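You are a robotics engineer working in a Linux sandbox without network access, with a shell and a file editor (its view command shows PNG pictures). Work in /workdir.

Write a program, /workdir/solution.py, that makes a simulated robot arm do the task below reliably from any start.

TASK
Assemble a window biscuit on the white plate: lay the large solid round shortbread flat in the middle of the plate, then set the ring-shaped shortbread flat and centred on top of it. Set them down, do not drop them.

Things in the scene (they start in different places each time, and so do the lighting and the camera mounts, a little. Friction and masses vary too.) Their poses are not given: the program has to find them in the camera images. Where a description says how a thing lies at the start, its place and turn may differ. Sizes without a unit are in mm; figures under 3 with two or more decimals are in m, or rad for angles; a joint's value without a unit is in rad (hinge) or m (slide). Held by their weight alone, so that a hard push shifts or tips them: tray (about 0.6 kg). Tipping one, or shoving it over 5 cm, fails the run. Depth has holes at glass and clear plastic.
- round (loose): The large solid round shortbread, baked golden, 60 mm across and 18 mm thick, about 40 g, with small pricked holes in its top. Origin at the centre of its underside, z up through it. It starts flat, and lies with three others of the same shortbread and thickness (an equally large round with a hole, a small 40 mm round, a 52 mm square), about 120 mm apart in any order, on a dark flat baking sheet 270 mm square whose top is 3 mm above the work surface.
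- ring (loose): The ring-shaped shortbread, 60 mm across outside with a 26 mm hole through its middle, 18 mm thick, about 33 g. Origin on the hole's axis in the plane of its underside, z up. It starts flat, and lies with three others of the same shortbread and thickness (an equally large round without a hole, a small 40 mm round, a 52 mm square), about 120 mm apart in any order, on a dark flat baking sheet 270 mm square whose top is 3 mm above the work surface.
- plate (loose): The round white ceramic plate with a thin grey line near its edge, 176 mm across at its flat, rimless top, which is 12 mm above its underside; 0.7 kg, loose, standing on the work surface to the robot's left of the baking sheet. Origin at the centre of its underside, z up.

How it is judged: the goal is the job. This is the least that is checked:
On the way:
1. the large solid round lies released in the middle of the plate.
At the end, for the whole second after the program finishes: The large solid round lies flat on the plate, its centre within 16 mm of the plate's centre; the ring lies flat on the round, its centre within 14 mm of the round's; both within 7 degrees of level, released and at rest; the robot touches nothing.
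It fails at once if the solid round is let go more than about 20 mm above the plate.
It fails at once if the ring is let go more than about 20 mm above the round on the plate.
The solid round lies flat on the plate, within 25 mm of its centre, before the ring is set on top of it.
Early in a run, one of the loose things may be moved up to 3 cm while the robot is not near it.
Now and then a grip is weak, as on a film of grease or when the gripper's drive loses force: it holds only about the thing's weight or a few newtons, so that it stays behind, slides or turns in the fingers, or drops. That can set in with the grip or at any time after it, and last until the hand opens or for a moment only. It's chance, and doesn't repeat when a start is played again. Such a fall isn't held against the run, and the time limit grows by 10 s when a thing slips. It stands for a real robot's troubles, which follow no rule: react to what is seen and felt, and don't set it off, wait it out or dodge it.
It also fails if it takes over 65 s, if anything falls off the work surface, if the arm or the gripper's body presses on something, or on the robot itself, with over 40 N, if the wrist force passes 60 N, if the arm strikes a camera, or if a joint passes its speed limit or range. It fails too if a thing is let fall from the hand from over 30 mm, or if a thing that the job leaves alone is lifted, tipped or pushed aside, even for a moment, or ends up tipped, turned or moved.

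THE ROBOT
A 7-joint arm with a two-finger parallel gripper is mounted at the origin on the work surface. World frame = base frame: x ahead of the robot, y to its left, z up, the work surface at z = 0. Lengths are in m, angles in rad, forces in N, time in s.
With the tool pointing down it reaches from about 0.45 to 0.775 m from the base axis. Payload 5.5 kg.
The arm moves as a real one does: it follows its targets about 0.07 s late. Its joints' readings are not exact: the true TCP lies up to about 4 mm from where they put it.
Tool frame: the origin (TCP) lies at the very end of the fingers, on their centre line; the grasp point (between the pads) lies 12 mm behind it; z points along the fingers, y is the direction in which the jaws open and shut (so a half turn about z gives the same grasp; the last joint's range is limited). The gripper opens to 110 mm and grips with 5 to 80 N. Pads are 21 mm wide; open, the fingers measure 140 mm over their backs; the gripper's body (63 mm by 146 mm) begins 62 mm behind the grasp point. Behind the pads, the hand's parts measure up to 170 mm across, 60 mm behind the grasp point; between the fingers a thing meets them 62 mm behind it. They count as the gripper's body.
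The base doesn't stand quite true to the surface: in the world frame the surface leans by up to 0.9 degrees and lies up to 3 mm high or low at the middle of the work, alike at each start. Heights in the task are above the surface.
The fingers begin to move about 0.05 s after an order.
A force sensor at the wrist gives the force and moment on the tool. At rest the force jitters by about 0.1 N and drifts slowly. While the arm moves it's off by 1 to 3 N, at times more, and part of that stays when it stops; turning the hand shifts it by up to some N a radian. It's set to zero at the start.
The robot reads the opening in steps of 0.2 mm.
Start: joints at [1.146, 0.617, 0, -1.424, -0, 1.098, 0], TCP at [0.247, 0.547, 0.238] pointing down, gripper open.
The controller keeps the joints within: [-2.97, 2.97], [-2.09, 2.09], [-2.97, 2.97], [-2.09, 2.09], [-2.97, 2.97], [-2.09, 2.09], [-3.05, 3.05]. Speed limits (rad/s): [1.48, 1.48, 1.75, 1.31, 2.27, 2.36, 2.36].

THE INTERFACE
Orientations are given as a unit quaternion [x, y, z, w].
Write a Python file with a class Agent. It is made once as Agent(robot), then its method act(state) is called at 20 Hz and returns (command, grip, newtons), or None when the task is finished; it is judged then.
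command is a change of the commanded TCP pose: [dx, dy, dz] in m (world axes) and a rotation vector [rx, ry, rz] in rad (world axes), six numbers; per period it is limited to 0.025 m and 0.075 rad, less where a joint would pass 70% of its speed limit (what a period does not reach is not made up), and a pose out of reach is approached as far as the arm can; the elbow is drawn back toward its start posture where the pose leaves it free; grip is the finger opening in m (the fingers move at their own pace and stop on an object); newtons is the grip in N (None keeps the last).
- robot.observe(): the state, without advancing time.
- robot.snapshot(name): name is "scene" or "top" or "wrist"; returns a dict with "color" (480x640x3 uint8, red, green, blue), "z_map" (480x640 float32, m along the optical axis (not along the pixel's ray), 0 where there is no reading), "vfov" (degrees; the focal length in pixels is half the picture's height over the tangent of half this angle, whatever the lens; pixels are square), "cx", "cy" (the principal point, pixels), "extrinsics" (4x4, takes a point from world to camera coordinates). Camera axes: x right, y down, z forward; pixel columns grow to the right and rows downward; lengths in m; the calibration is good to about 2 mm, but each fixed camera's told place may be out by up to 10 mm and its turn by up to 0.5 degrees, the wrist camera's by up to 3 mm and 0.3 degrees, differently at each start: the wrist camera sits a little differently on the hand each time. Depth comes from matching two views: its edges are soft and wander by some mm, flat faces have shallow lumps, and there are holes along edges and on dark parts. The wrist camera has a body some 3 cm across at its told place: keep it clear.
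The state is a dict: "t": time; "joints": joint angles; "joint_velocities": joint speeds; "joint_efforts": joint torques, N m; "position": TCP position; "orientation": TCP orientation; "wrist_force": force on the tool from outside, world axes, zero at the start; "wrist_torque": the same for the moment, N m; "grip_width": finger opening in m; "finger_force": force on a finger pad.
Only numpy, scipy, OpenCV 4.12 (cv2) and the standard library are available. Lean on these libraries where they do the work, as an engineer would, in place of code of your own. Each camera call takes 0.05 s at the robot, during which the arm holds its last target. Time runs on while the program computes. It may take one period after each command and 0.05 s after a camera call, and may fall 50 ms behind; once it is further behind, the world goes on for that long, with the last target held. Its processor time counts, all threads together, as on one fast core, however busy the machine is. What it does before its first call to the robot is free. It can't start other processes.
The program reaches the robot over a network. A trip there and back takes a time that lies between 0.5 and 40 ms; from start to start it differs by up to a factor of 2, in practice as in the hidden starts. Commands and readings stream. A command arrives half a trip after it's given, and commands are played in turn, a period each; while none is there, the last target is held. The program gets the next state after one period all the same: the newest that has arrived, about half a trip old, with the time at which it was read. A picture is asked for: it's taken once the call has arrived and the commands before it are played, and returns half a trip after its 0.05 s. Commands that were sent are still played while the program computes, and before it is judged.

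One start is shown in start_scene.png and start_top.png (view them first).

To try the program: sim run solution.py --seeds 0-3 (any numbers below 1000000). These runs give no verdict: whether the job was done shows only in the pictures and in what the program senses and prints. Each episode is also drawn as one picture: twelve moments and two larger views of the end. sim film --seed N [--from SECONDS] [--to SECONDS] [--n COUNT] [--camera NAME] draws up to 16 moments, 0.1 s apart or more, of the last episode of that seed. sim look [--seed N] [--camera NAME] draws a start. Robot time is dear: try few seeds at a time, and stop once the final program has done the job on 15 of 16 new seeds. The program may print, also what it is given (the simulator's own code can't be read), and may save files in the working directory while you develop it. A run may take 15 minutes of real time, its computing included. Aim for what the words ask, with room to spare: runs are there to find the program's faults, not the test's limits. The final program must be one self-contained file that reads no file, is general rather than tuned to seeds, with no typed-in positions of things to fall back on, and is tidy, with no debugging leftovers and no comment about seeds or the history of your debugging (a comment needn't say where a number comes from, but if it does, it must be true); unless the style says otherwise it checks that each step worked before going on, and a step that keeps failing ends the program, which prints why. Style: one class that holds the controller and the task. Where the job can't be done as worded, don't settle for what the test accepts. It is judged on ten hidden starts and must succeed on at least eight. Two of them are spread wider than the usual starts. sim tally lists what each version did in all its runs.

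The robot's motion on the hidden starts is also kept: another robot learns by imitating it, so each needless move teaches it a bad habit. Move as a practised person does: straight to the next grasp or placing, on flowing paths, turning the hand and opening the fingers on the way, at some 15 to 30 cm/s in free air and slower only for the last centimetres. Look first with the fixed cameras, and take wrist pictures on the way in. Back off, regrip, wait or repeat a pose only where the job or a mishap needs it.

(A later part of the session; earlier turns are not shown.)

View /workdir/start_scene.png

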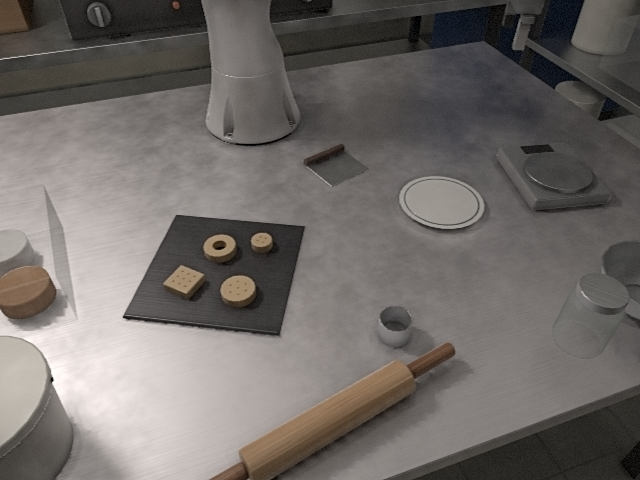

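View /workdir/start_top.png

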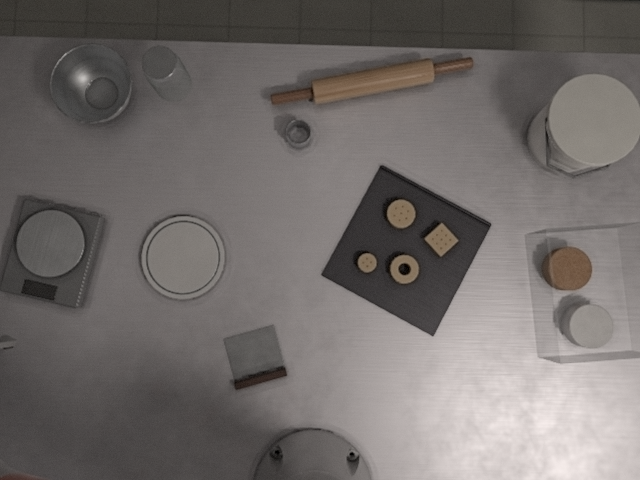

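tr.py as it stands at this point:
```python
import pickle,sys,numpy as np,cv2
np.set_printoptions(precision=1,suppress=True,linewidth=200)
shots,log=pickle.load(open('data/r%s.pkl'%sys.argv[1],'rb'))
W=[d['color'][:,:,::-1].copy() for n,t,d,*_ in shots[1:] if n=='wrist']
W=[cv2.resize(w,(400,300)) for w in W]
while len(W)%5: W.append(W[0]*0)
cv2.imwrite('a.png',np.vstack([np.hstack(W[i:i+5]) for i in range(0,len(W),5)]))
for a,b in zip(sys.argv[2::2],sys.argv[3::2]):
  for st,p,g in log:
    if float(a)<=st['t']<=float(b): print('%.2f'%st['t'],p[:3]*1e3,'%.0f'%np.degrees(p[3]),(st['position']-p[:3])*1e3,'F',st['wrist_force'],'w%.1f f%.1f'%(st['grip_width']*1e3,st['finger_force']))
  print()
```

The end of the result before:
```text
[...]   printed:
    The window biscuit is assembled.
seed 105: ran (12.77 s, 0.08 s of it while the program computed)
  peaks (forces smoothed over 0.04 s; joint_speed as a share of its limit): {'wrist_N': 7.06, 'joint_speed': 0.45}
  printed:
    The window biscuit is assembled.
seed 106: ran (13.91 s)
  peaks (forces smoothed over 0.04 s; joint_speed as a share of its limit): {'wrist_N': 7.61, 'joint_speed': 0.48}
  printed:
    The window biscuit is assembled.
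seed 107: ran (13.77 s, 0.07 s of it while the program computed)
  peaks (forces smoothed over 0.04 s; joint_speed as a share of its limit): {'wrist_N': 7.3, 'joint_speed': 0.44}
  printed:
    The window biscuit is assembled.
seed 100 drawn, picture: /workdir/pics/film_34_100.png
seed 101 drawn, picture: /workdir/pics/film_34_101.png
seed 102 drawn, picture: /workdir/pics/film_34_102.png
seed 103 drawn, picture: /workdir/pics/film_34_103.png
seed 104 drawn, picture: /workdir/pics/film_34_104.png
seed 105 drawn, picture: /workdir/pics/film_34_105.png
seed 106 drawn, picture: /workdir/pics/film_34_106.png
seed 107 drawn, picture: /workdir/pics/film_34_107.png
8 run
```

```bash
cd /workdir; cat > m.py <<'E'
import cv2,glob,sys,numpy as np
T=[]
for s in range(int(sys.argv[1]),int(sys.argv[2])+1):
    im=cv2.imread(glob.glob('pics/film_*_%d.png'%s)[0])
    t=np.hstack([cv2.resize(im[:225,:300],(300,225)),im[450:675,900:],cv2.resize(im[675:,:600],(300,225),interpolation=cv2.INTER_AREA)])
    cv2.putText(t,str(s),(5,215),0,.7,(0,255,0),2);T.append(t)
cv2.imwrite('a.png',np.vstack([np.hstack(T[i:i+2]) for i in range(0,len(T),2)]))
E
python3 m.py 100 107
```

View /workdir/a.png

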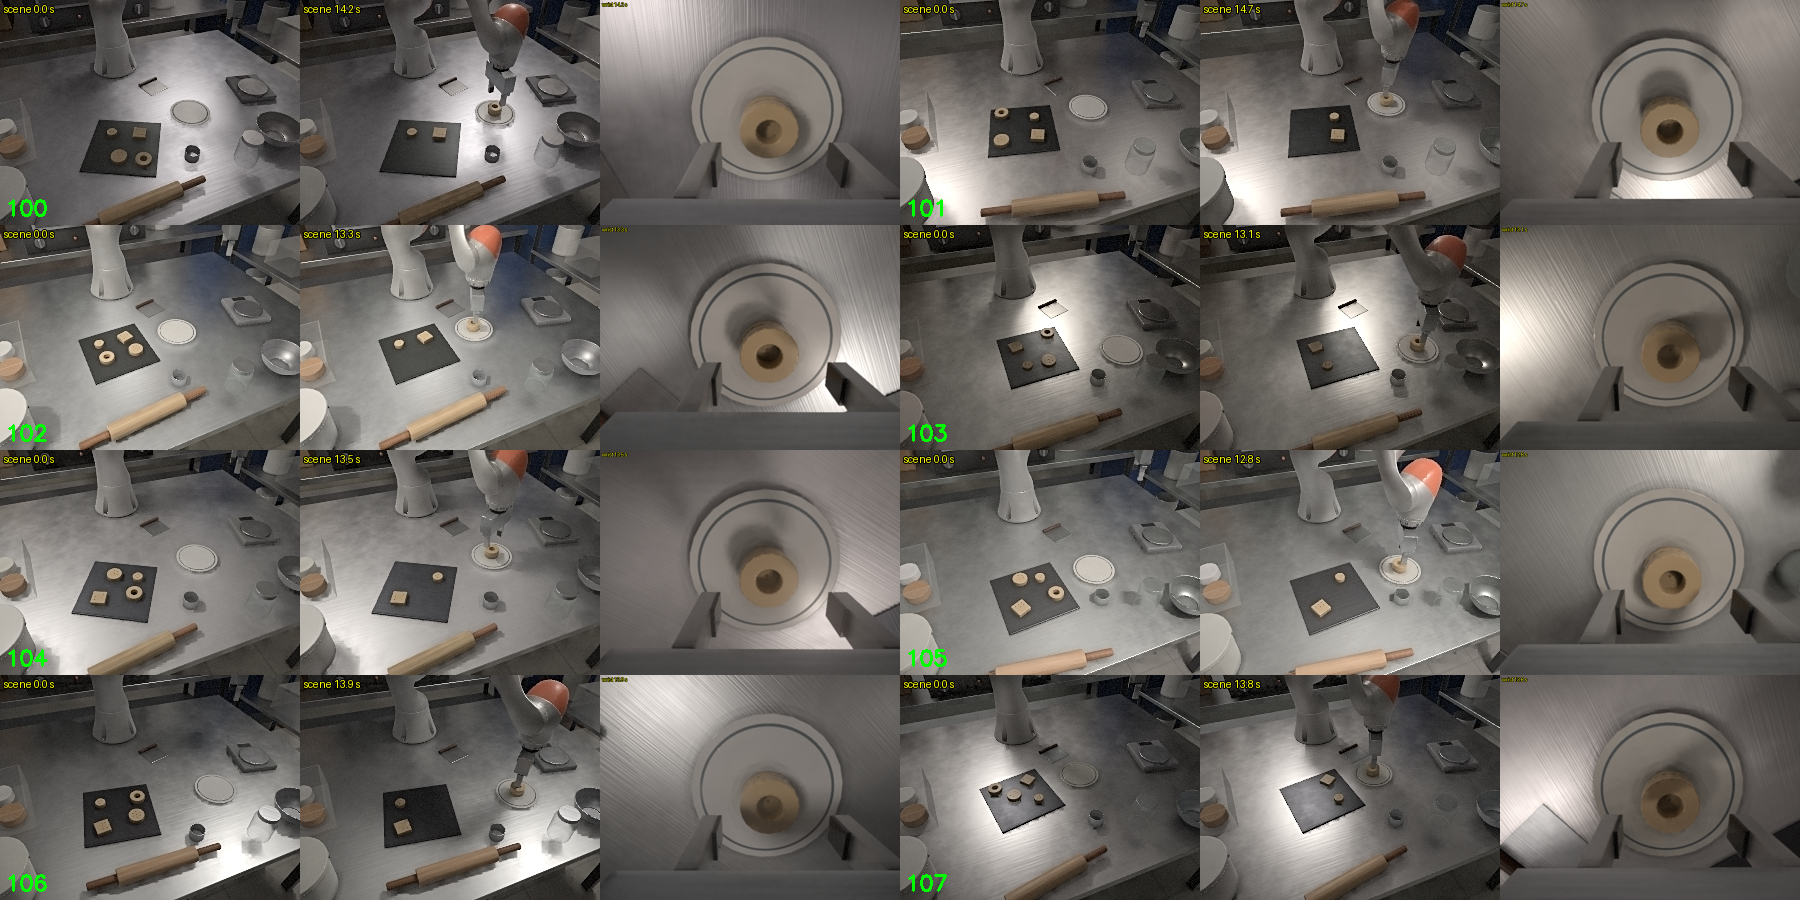

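```bash
cd /workdir; sim run solution.py --seeds 108-115 | grep -v drawn; python3 m.py 108 115
```

View /workdir/a.png

```text
seed 108: ran (14.07 s, 0.07 s of it while the program computed)
  peaks (forces smoothed over 0.04 s; joint_speed as a share of its limit): {'wrist_N': 7.51, 'joint_speed': 0.48}
  printed:
    The window biscuit is assembled.
seed 109: ran (14.46 s, 0.07 s of it while the program computed)
  peaks (forces smoothed over 0.04 s; joint_speed as a share of its limit): {'wrist_N': 7.0, 'joint_speed': 0.53}
  printed:
    The window biscuit is assembled.
seed 110: ran (15.55 s, 0.07 s of it while the program computed)
  peaks (forces smoothed over 0.04 s; joint_speed as a share of its limit): {'wrist_N': 7.41, 'joint_speed': 0.55}
  printed:
    The window biscuit is assembled.
seed 111: ran (16.37 s, 0.06 s of it while the program computed)
  peaks (forces smoothed over 0.04 s; joint_speed as a share of its limit): {'wrist_N': 7.05, 'joint_speed': 0.49}
  printed:
    The window biscuit is assembled.
seed 112: ran (12.78 s)
  peaks (forces smoothed over 0.04 s; joint_speed as a share of its limit): {'wrist_N': 7.31, 'joint_speed': 0.42}
  printed:
    The window biscuit is assembled.
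seed 113: ran (15.05 s)
  peaks (forces smoothed over 0.04 s; joint_speed as a share of its limit): {'wrist_N': 7.55, 'joint_speed': 0.43}
  printed:
    The window biscuit is assembled.
seed 114: ran (13.94 s)
  peaks (forces smoothed over 0.04 s; joint_speed as a share of its limit): {'wrist_N': 7.05, 'joint_speed': 0.39}
  printed:
    The window biscuit is assembled.
seed 115: ran (13.22 s, 0.06 s of it while the program computed)
  peaks (forces smoothed over 0.04 s; joint_speed as a share of its limit): {'wrist_N': 14.84, 'joint_speed': 0.42}
  printed:
    The window biscuit is assembled.
8 run
```

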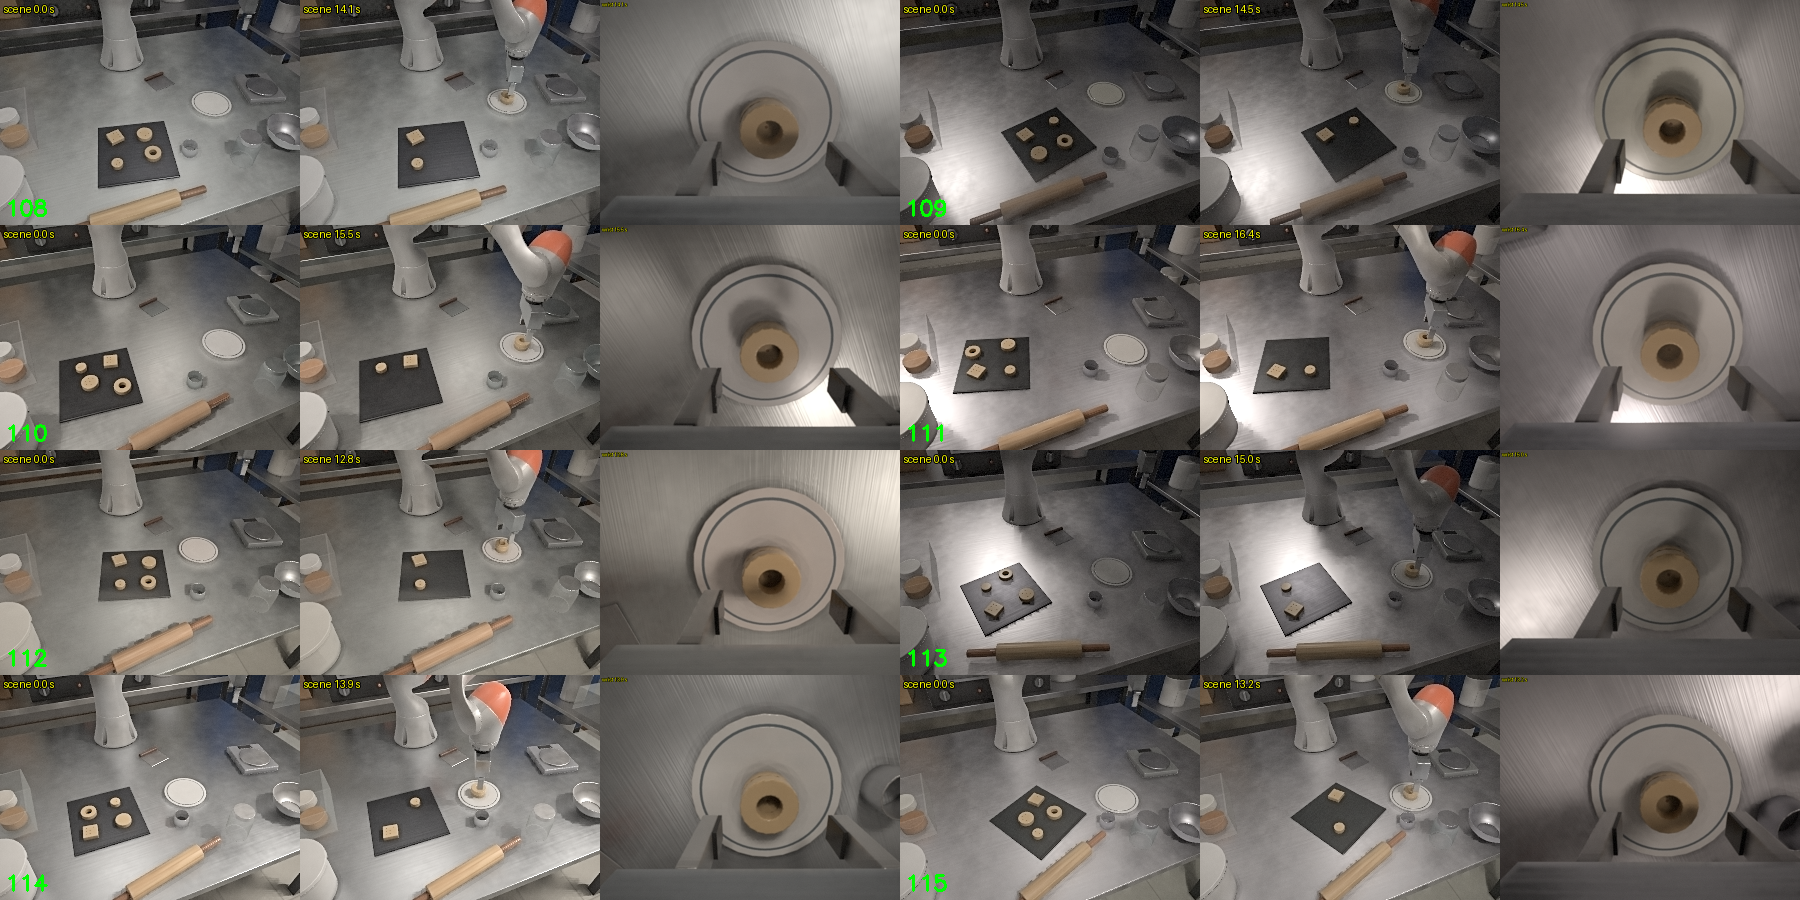

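```bash
cd /workdir; sim film --seed 115 --from 3 --to 12 --n 16 --camera wrist; sim tally; mkdir -p dev; mv probe.py v.py v2.py off*.py o5.py reg.py stress.py tr.py pk.py m.py dev*.py inject*.py a.png b.png c.png data dev/ ; rm -rf __pycache__; ls; grep -n -i -E "seed|debug|open\(" solution.py; python3 -m pyflakes solution.py 2>/dev/null
```

```text
picture: /workdir/pics/part_2_115.png
version 1, probe.py: 4 runs, on seeds 0-3; peak wrist force 0 N, highest fall 0 mm, largest shift of a thing to be left alone 0 mm
version 2, dev.py: 2 runs, on seeds 0-1; peak wrist force 27 N, highest fall 0 mm, largest shift of a thing to be left alone 0 mm
version 3, dev.py: 6 runs, on seeds 1-6; peak wrist force 16 N, highest fall 0 mm, largest shift of a thing to be left alone 0 mm
version 4, devi.py: 4 runs, on seeds 7-10; peak wrist force 7 N, highest fall 52 mm, largest shift of a thing to be left alone 0 mm
version 5, devi.py: 4 runs, on seeds 11-14; peak wrist force 61 N, highest fall 45 mm, largest shift of a thing to be left alone 0 mm
version 6, devi.py: 3 runs, on seeds 11-13; peak wrist force 15 N, highest fall 27 mm, largest shift of a thing to be left alone 0 mm
version 7, devi.py: 3 runs, on seeds 15-17; peak wrist force 20 N, highest fall 5 mm, largest shift of a thing to be left alone 0 mm
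version 8, solution.py as it stands: 16 runs, on seeds 100-115; peak wrist force 15 N, highest fall 0 mm, largest shift of a thing to be left alone 28 mm
dev
pics
solution.py
start_scene.png
start_top.png
```

View /workdir/pics/part_2_115.png

```bash
cd /workdir; cat > dev/df.py <<'E'
import cv2,glob,sys,numpy as np
T=[]
for s in range(100,116):
    im=cv2.imread(glob.glob('pics/film_*_%d.png'%s)[0])
    a=cv2.cvtColor(im[:225,:300],cv2.COLOR_BGR2GRAY).astype('f4');b=cv2.cvtColor(im[450:675,900:],cv2.COLOR_BGR2GRAY).astype('f4')
    f=lambda x:np.clip(128*x/(cv2.GaussianBlur(x,(0,0),15)+5),0,255).astype('u1')
    t=cv2.resize(np.dstack([f(a),f(a),f(b)])[50:],None,fx=1.65,fy=1.65);cv2.putText(t,str(s),(5,25),0,.8,(0,255,0),2);T.append(t)
cv2.imwrite('dev/a.png',np.vstack([np.hstack(T[i:i+4]) for i in range(0,16,4)]))
E
python3 dev/df.py; sim tally --help
```

View /workdir/dev/a.png

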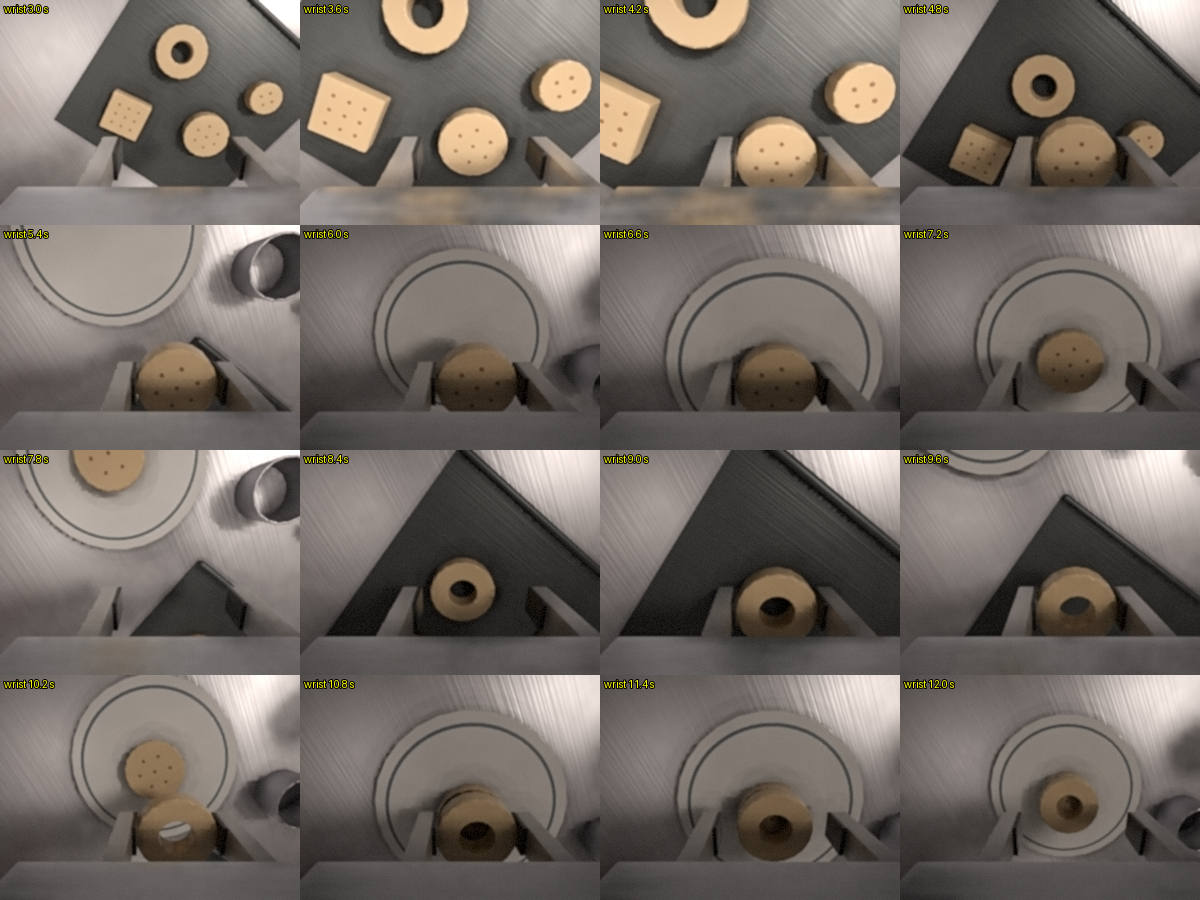

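```text
usage: sim tally [-h] [program]

positional arguments:
  program

options:
  -h, --help  show this help message and exit
```

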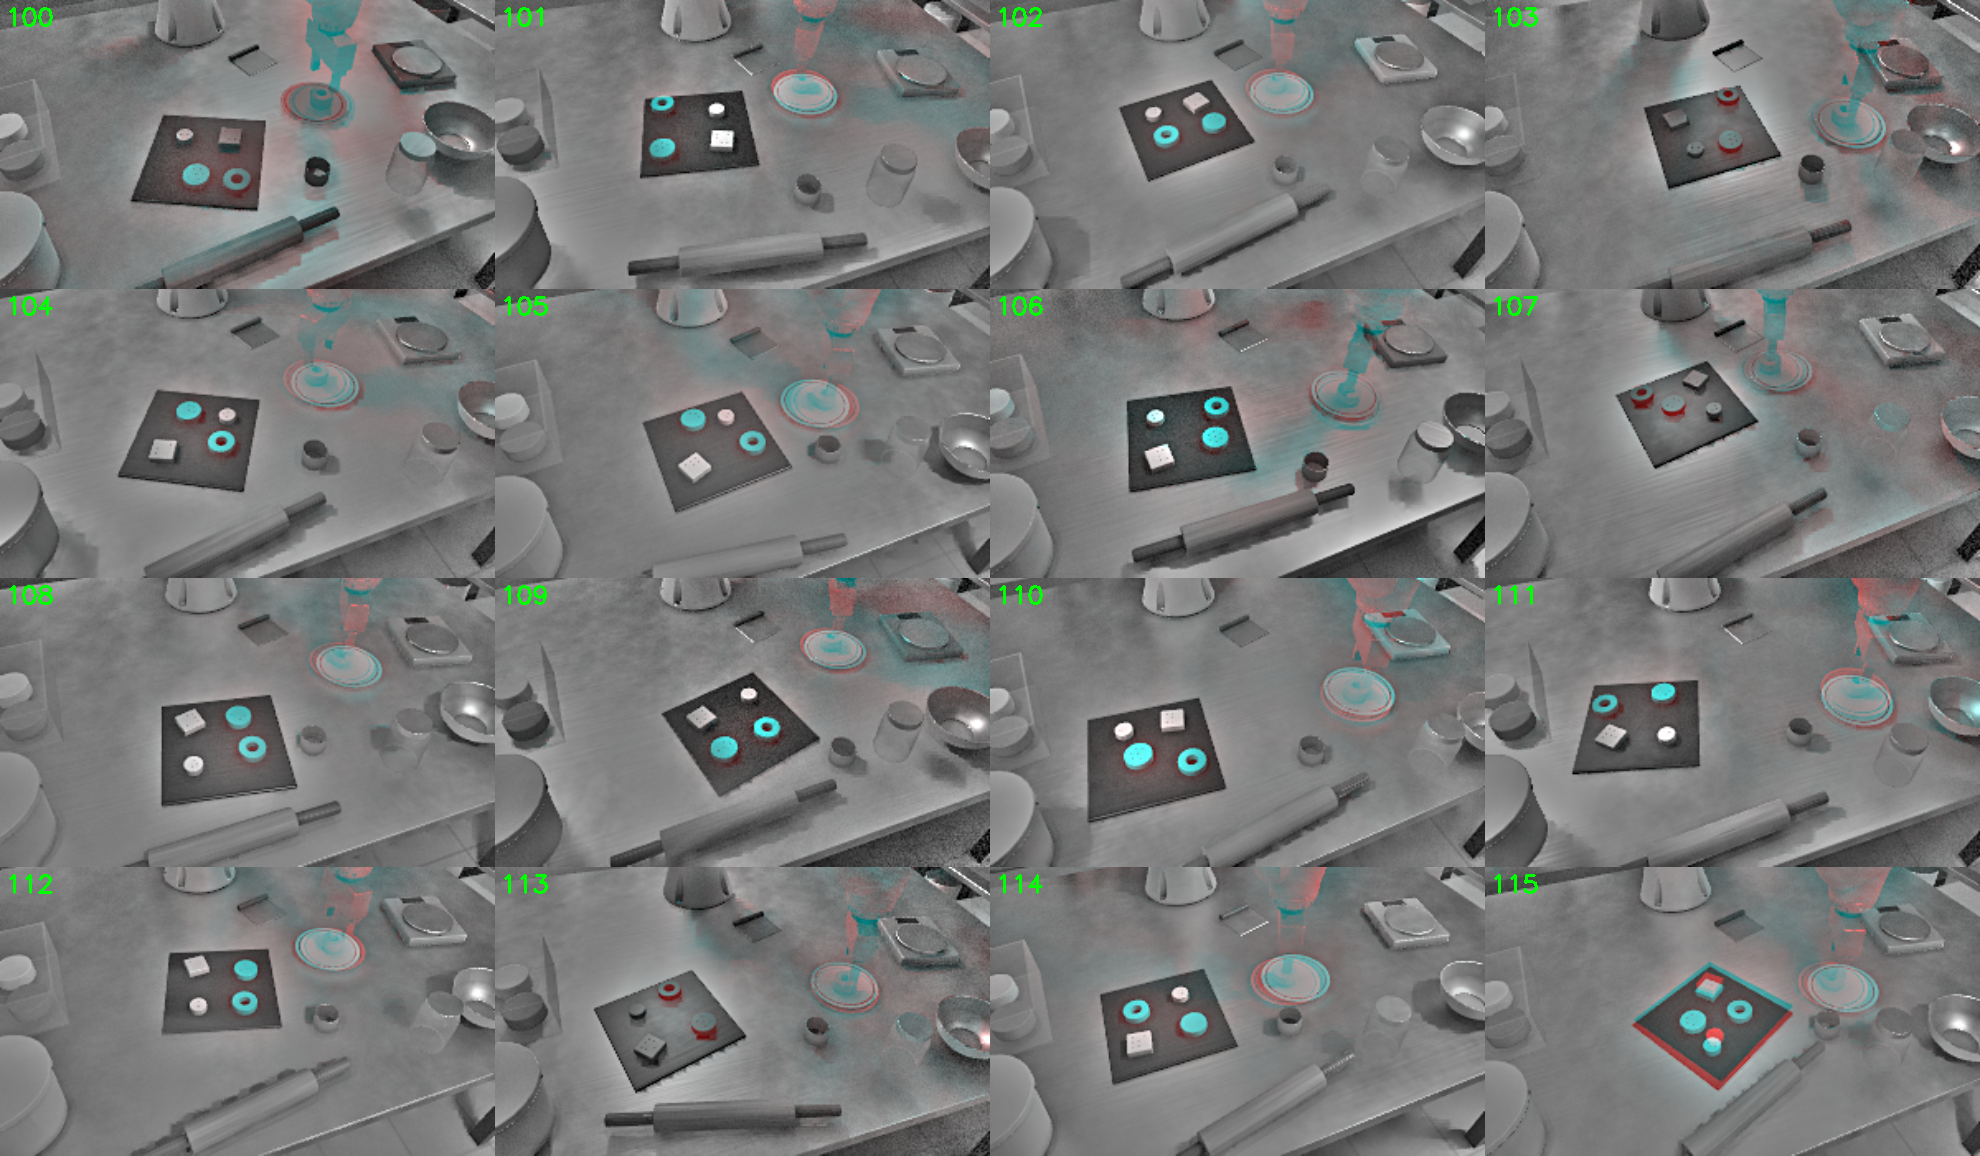

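```bash
cd /workdir; sim film --seed 115 --from 0 --to 4.5 --n 16 --camera top; ls -t pics | head -1
```

View /workdir/pics/part_3_115.png

```text
picture: /workdir/pics/part_3_115.png
part_3_115.png
```

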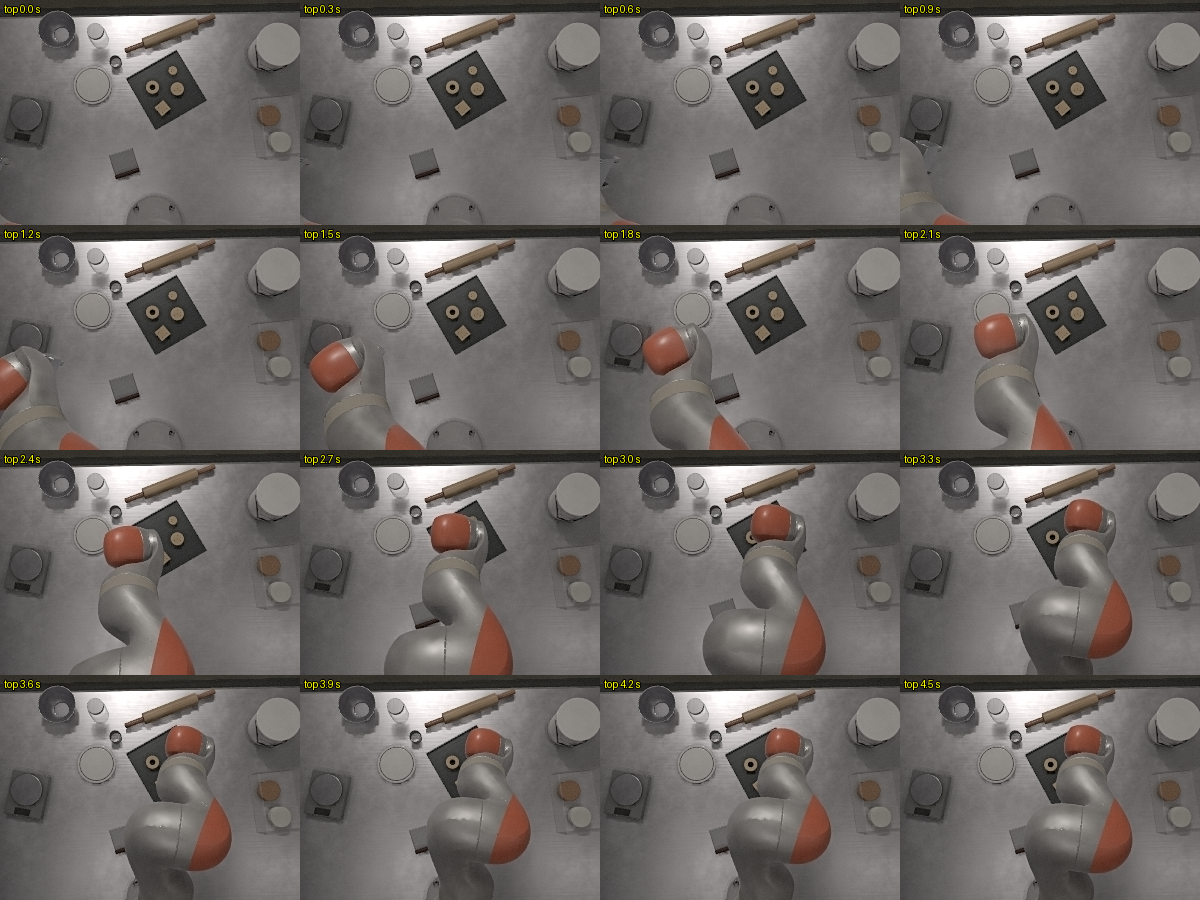

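```bash
cd /workdir; mv dev/data .; cat solution.py dev/devtail.py > dev/dev.py; sim film --seed 115 --from 3.6 --to 4.7 --n 12 --camera wrist;  sim run dev/dev.py --seeds 115 | cut -c1-220; python3 dev/tr.py 21 3.2 4.8; rm a.png
```

View /workdir/pics/part_4_115.png

```text
picture: /workdir/pics/part_4_115.png
seed 115: ran (13.16 s)
  peaks (forces smoothed over 0.04 s; joint_speed as a share of its limit): {'wrist_N': 14.7, 'joint_speed': 0.42}
  printed:
    2.79 yaw66 ms34 {'ring': '[607.3   1.2  19.6] n1 a1.00', 'round': '[ 598.1 -110.3   18.9] n1 a0.81'} plate [618.  271.3   5.5] n1 a0.98 held None
    3.23 yaw66 ms28 {'ring': '[608.    1.1  20.2] n1 a0.69', 'round': '[ 598.1 -110.    19.4] n1 a0.98'} plate [618.  271.3   5.5] n1 a0.98 held None
    5.40 yaw66 ms21 {} plate [605.6 256.2  10.9] n1 a0.62 held [ -0.2   0.2 -13. ] n1 a0.00
    5.78 yaw66 ms38 {} plate [604.3 254.5  10.2] n1 a0.73 held [ -0.1  -0.1 -13. ] n1 a0.00
    7.22 yaw66 ms23 {'round': '[604.2 254.8  27.6] n1 a1.00'} plate [604.2 254.6  10.1] n1 a0.77 held None
    8.10 yaw66 ms30 {'ring': '[596.5  10.4  19. ] n1 a1.00'} plate [604.2 254.6  10.1] n1 a0.77 held None
    10.13 yaw66 ms29 {'round': '[604.4 254.1  27.7] n1 a0.81'} plate [604.4 254.7  10.2] n1 a0.75 held [  0.1   0.6 -13.2] n1 a0.00
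    11.76 yaw66 ms37 {'ring': '[604.2 254.   45.6] n1 a1.00'} plate [604.5 255.3   9.9] n1 a0.92 held None
    The window biscuit is assembled.
    saved 21
seed 115 drawn, picture: /workdir/pics/film_43_115.png
1 run
3.23 [ 596.5 -108.8   47.8] 66 [-7.2  6.9 26.1] F [ 1.4 -1.7  0.6] w84.1 f0.0
3.35 [ 597.5 -109.5   40.4] 66 [-3.3  2.  16. ] F [ 0.5 -0.  -2.9] w84.1 f0.0
3.40 [ 598.1 -109.7   33.6] 66 [-2.8  1.8 19.7] F [-0.1  1.2  4.4] w84.1 f0.0
3.45 [ 598.3 -109.8   27.7] 66 [-1.6  1.  19.5] F [ 0.7 -0.7  0.7] w84.1 f0.0
3.50 [ 598.3 -109.8   22.3] 66 [-0.7  0.4 17.6] F [ 0.5  0.2 -0.1] w84.1 f0.0
3.55 [ 598.3 -109.8   17.6] 66 [-0.3  0.1 15.6] F [ 0.3 -0.3 -0.3] w84.1 f0.0
3.60 [ 598.3 -109.8   13.5] 66 [-0.1  0.  13.7] F [ 0.5  0.  -0.3] w84.1 f0.0
3.65 [ 598.3 -109.8   10.5] 66 [-0.  -0.  11.5] F [-0.  -0.4 -0.8] w84.1 f0.0
3.70 [ 598.3 -109.8    8.2] 66 [-0.1  0.   9. ] F [-0.4 -0.4 -0.4] w84.1 f0.0
3.75 [ 598.3 -109.8    6.5] 66 [-0.1  0.   6.8] F [-0.1 -0.1 -0.3] w84.1 f0.0
3.80 [ 598.3 -109.8    6.4] 66 [-0.1  0.   3.9] F [ 0.1 -0.4 -0.8] w84.1 f0.0
3.85 [ 598.3 -109.8    6.4] 66 [-0.1  0.   1.7] F [ 0.5 -0.4 -0.3] w84.1 f0.0
3.90 [ 598.3 -109.8    6.4] 66 [-0.1  0.   0.4] F [-7.4  1.9 23.1] w83.9 f12.3
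3.95 [ 598.3 -109.8    6.4] 66 [ 0.4 -0.1  0.4] F [ 7.8 -3.6  6.6] w82.4 f2.9
4.00 [ 598.3 -109.8    6.4] 66 [ 0.5 -0.2  0.3] F [ 3.9 -2.3  4.6] w69.8 f2.4
4.05 [ 598.3 -109.8    8.1] 66 [ 0.3 -0.1 -1.5] F [-1.7 -0.  10.9] w59.7 f23.0
4.10 [ 598.3 -109.8   11.6] 66 [ 0.3 -0.1 -5. ] F [-0.4 -0.1  8.1] w59.7 f21.2
4.15 [ 598.3 -109.8   16.9] 66 [ 0.1 -0.1 -9.8] F [-0.3 -0.1 -1.8] w59.7 f18.0
4.20 [ 598.3 -109.8   23.9] 66 [ -0.1   0.  -15.1] F [-0.4  0.2 -1.8] w59.7 f18.0
4.25 [ 598.4 -109.2   32.6] 66 [ -0.3  -0.6 -20.2] F [ 0.1  0.2 -2. ] w59.7 f18.0
4.30 [ 598.5 -106.1   40.5] 66 [ -0.4  -3.7 -22.7] F [ 0.9 -0.6 -2.2] w59.7 f18.0
4.35 [ 598.8 -100.6   47.2] 66 [ -0.7  -9.  -22.3] F [ 0.3 -0.1 -1.9] w59.7 f18.0
4.40 [599.2 -92.7  53.1] 66 [ -1.  -15.8 -19.9] F [-0.3 -1.7 -0.2] w59.7 f18.0
4.45 [599.8 -82.3  58. ] 66 [ -1.2 -23.  -17.1] F [-0.6 -2.1  0.6] w59.7 f18.0
4.50 [600.4 -69.6  61.9] 66 [ -1.5 -30.1 -14.3] F [ 0.2 -1.9  1.1] w59.7 f18.0
4.55 [601.1 -55.9  64.7] 66 [ -1.7 -35.6 -11.3] F [-0.3 -1.8  1.1] w59.7 f18.0
4.60 [601.8 -42.   66.6] 66 [ -1.8 -38.9  -8.3] F [-0.5 -1.9  1.2] w59.7 f18.0
4.65 [602.6 -28.1  67.7] 66 [ -1.9 -40.2  -5.6] F [ 0.7 -0.8 -0.1] w59.7 f18.0
4.70 [603.3 -14.1  68.3] 66 [ -1.8 -40.5  -3.5] F [ 0.2 -1.1  0.8] w59.7 f18.0
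4.75 [604.   -0.1  68.5] 66 [ -1.9 -40.5  -1.9] F [-0.1 -0.4 -0.3] w59.7 f18.0
4.80 [604.7  13.8  68.5] 66 [ -1.9 -40.5  -0.8] F [-0.2 -0.2 -0.4] w59.7 f18.0
```

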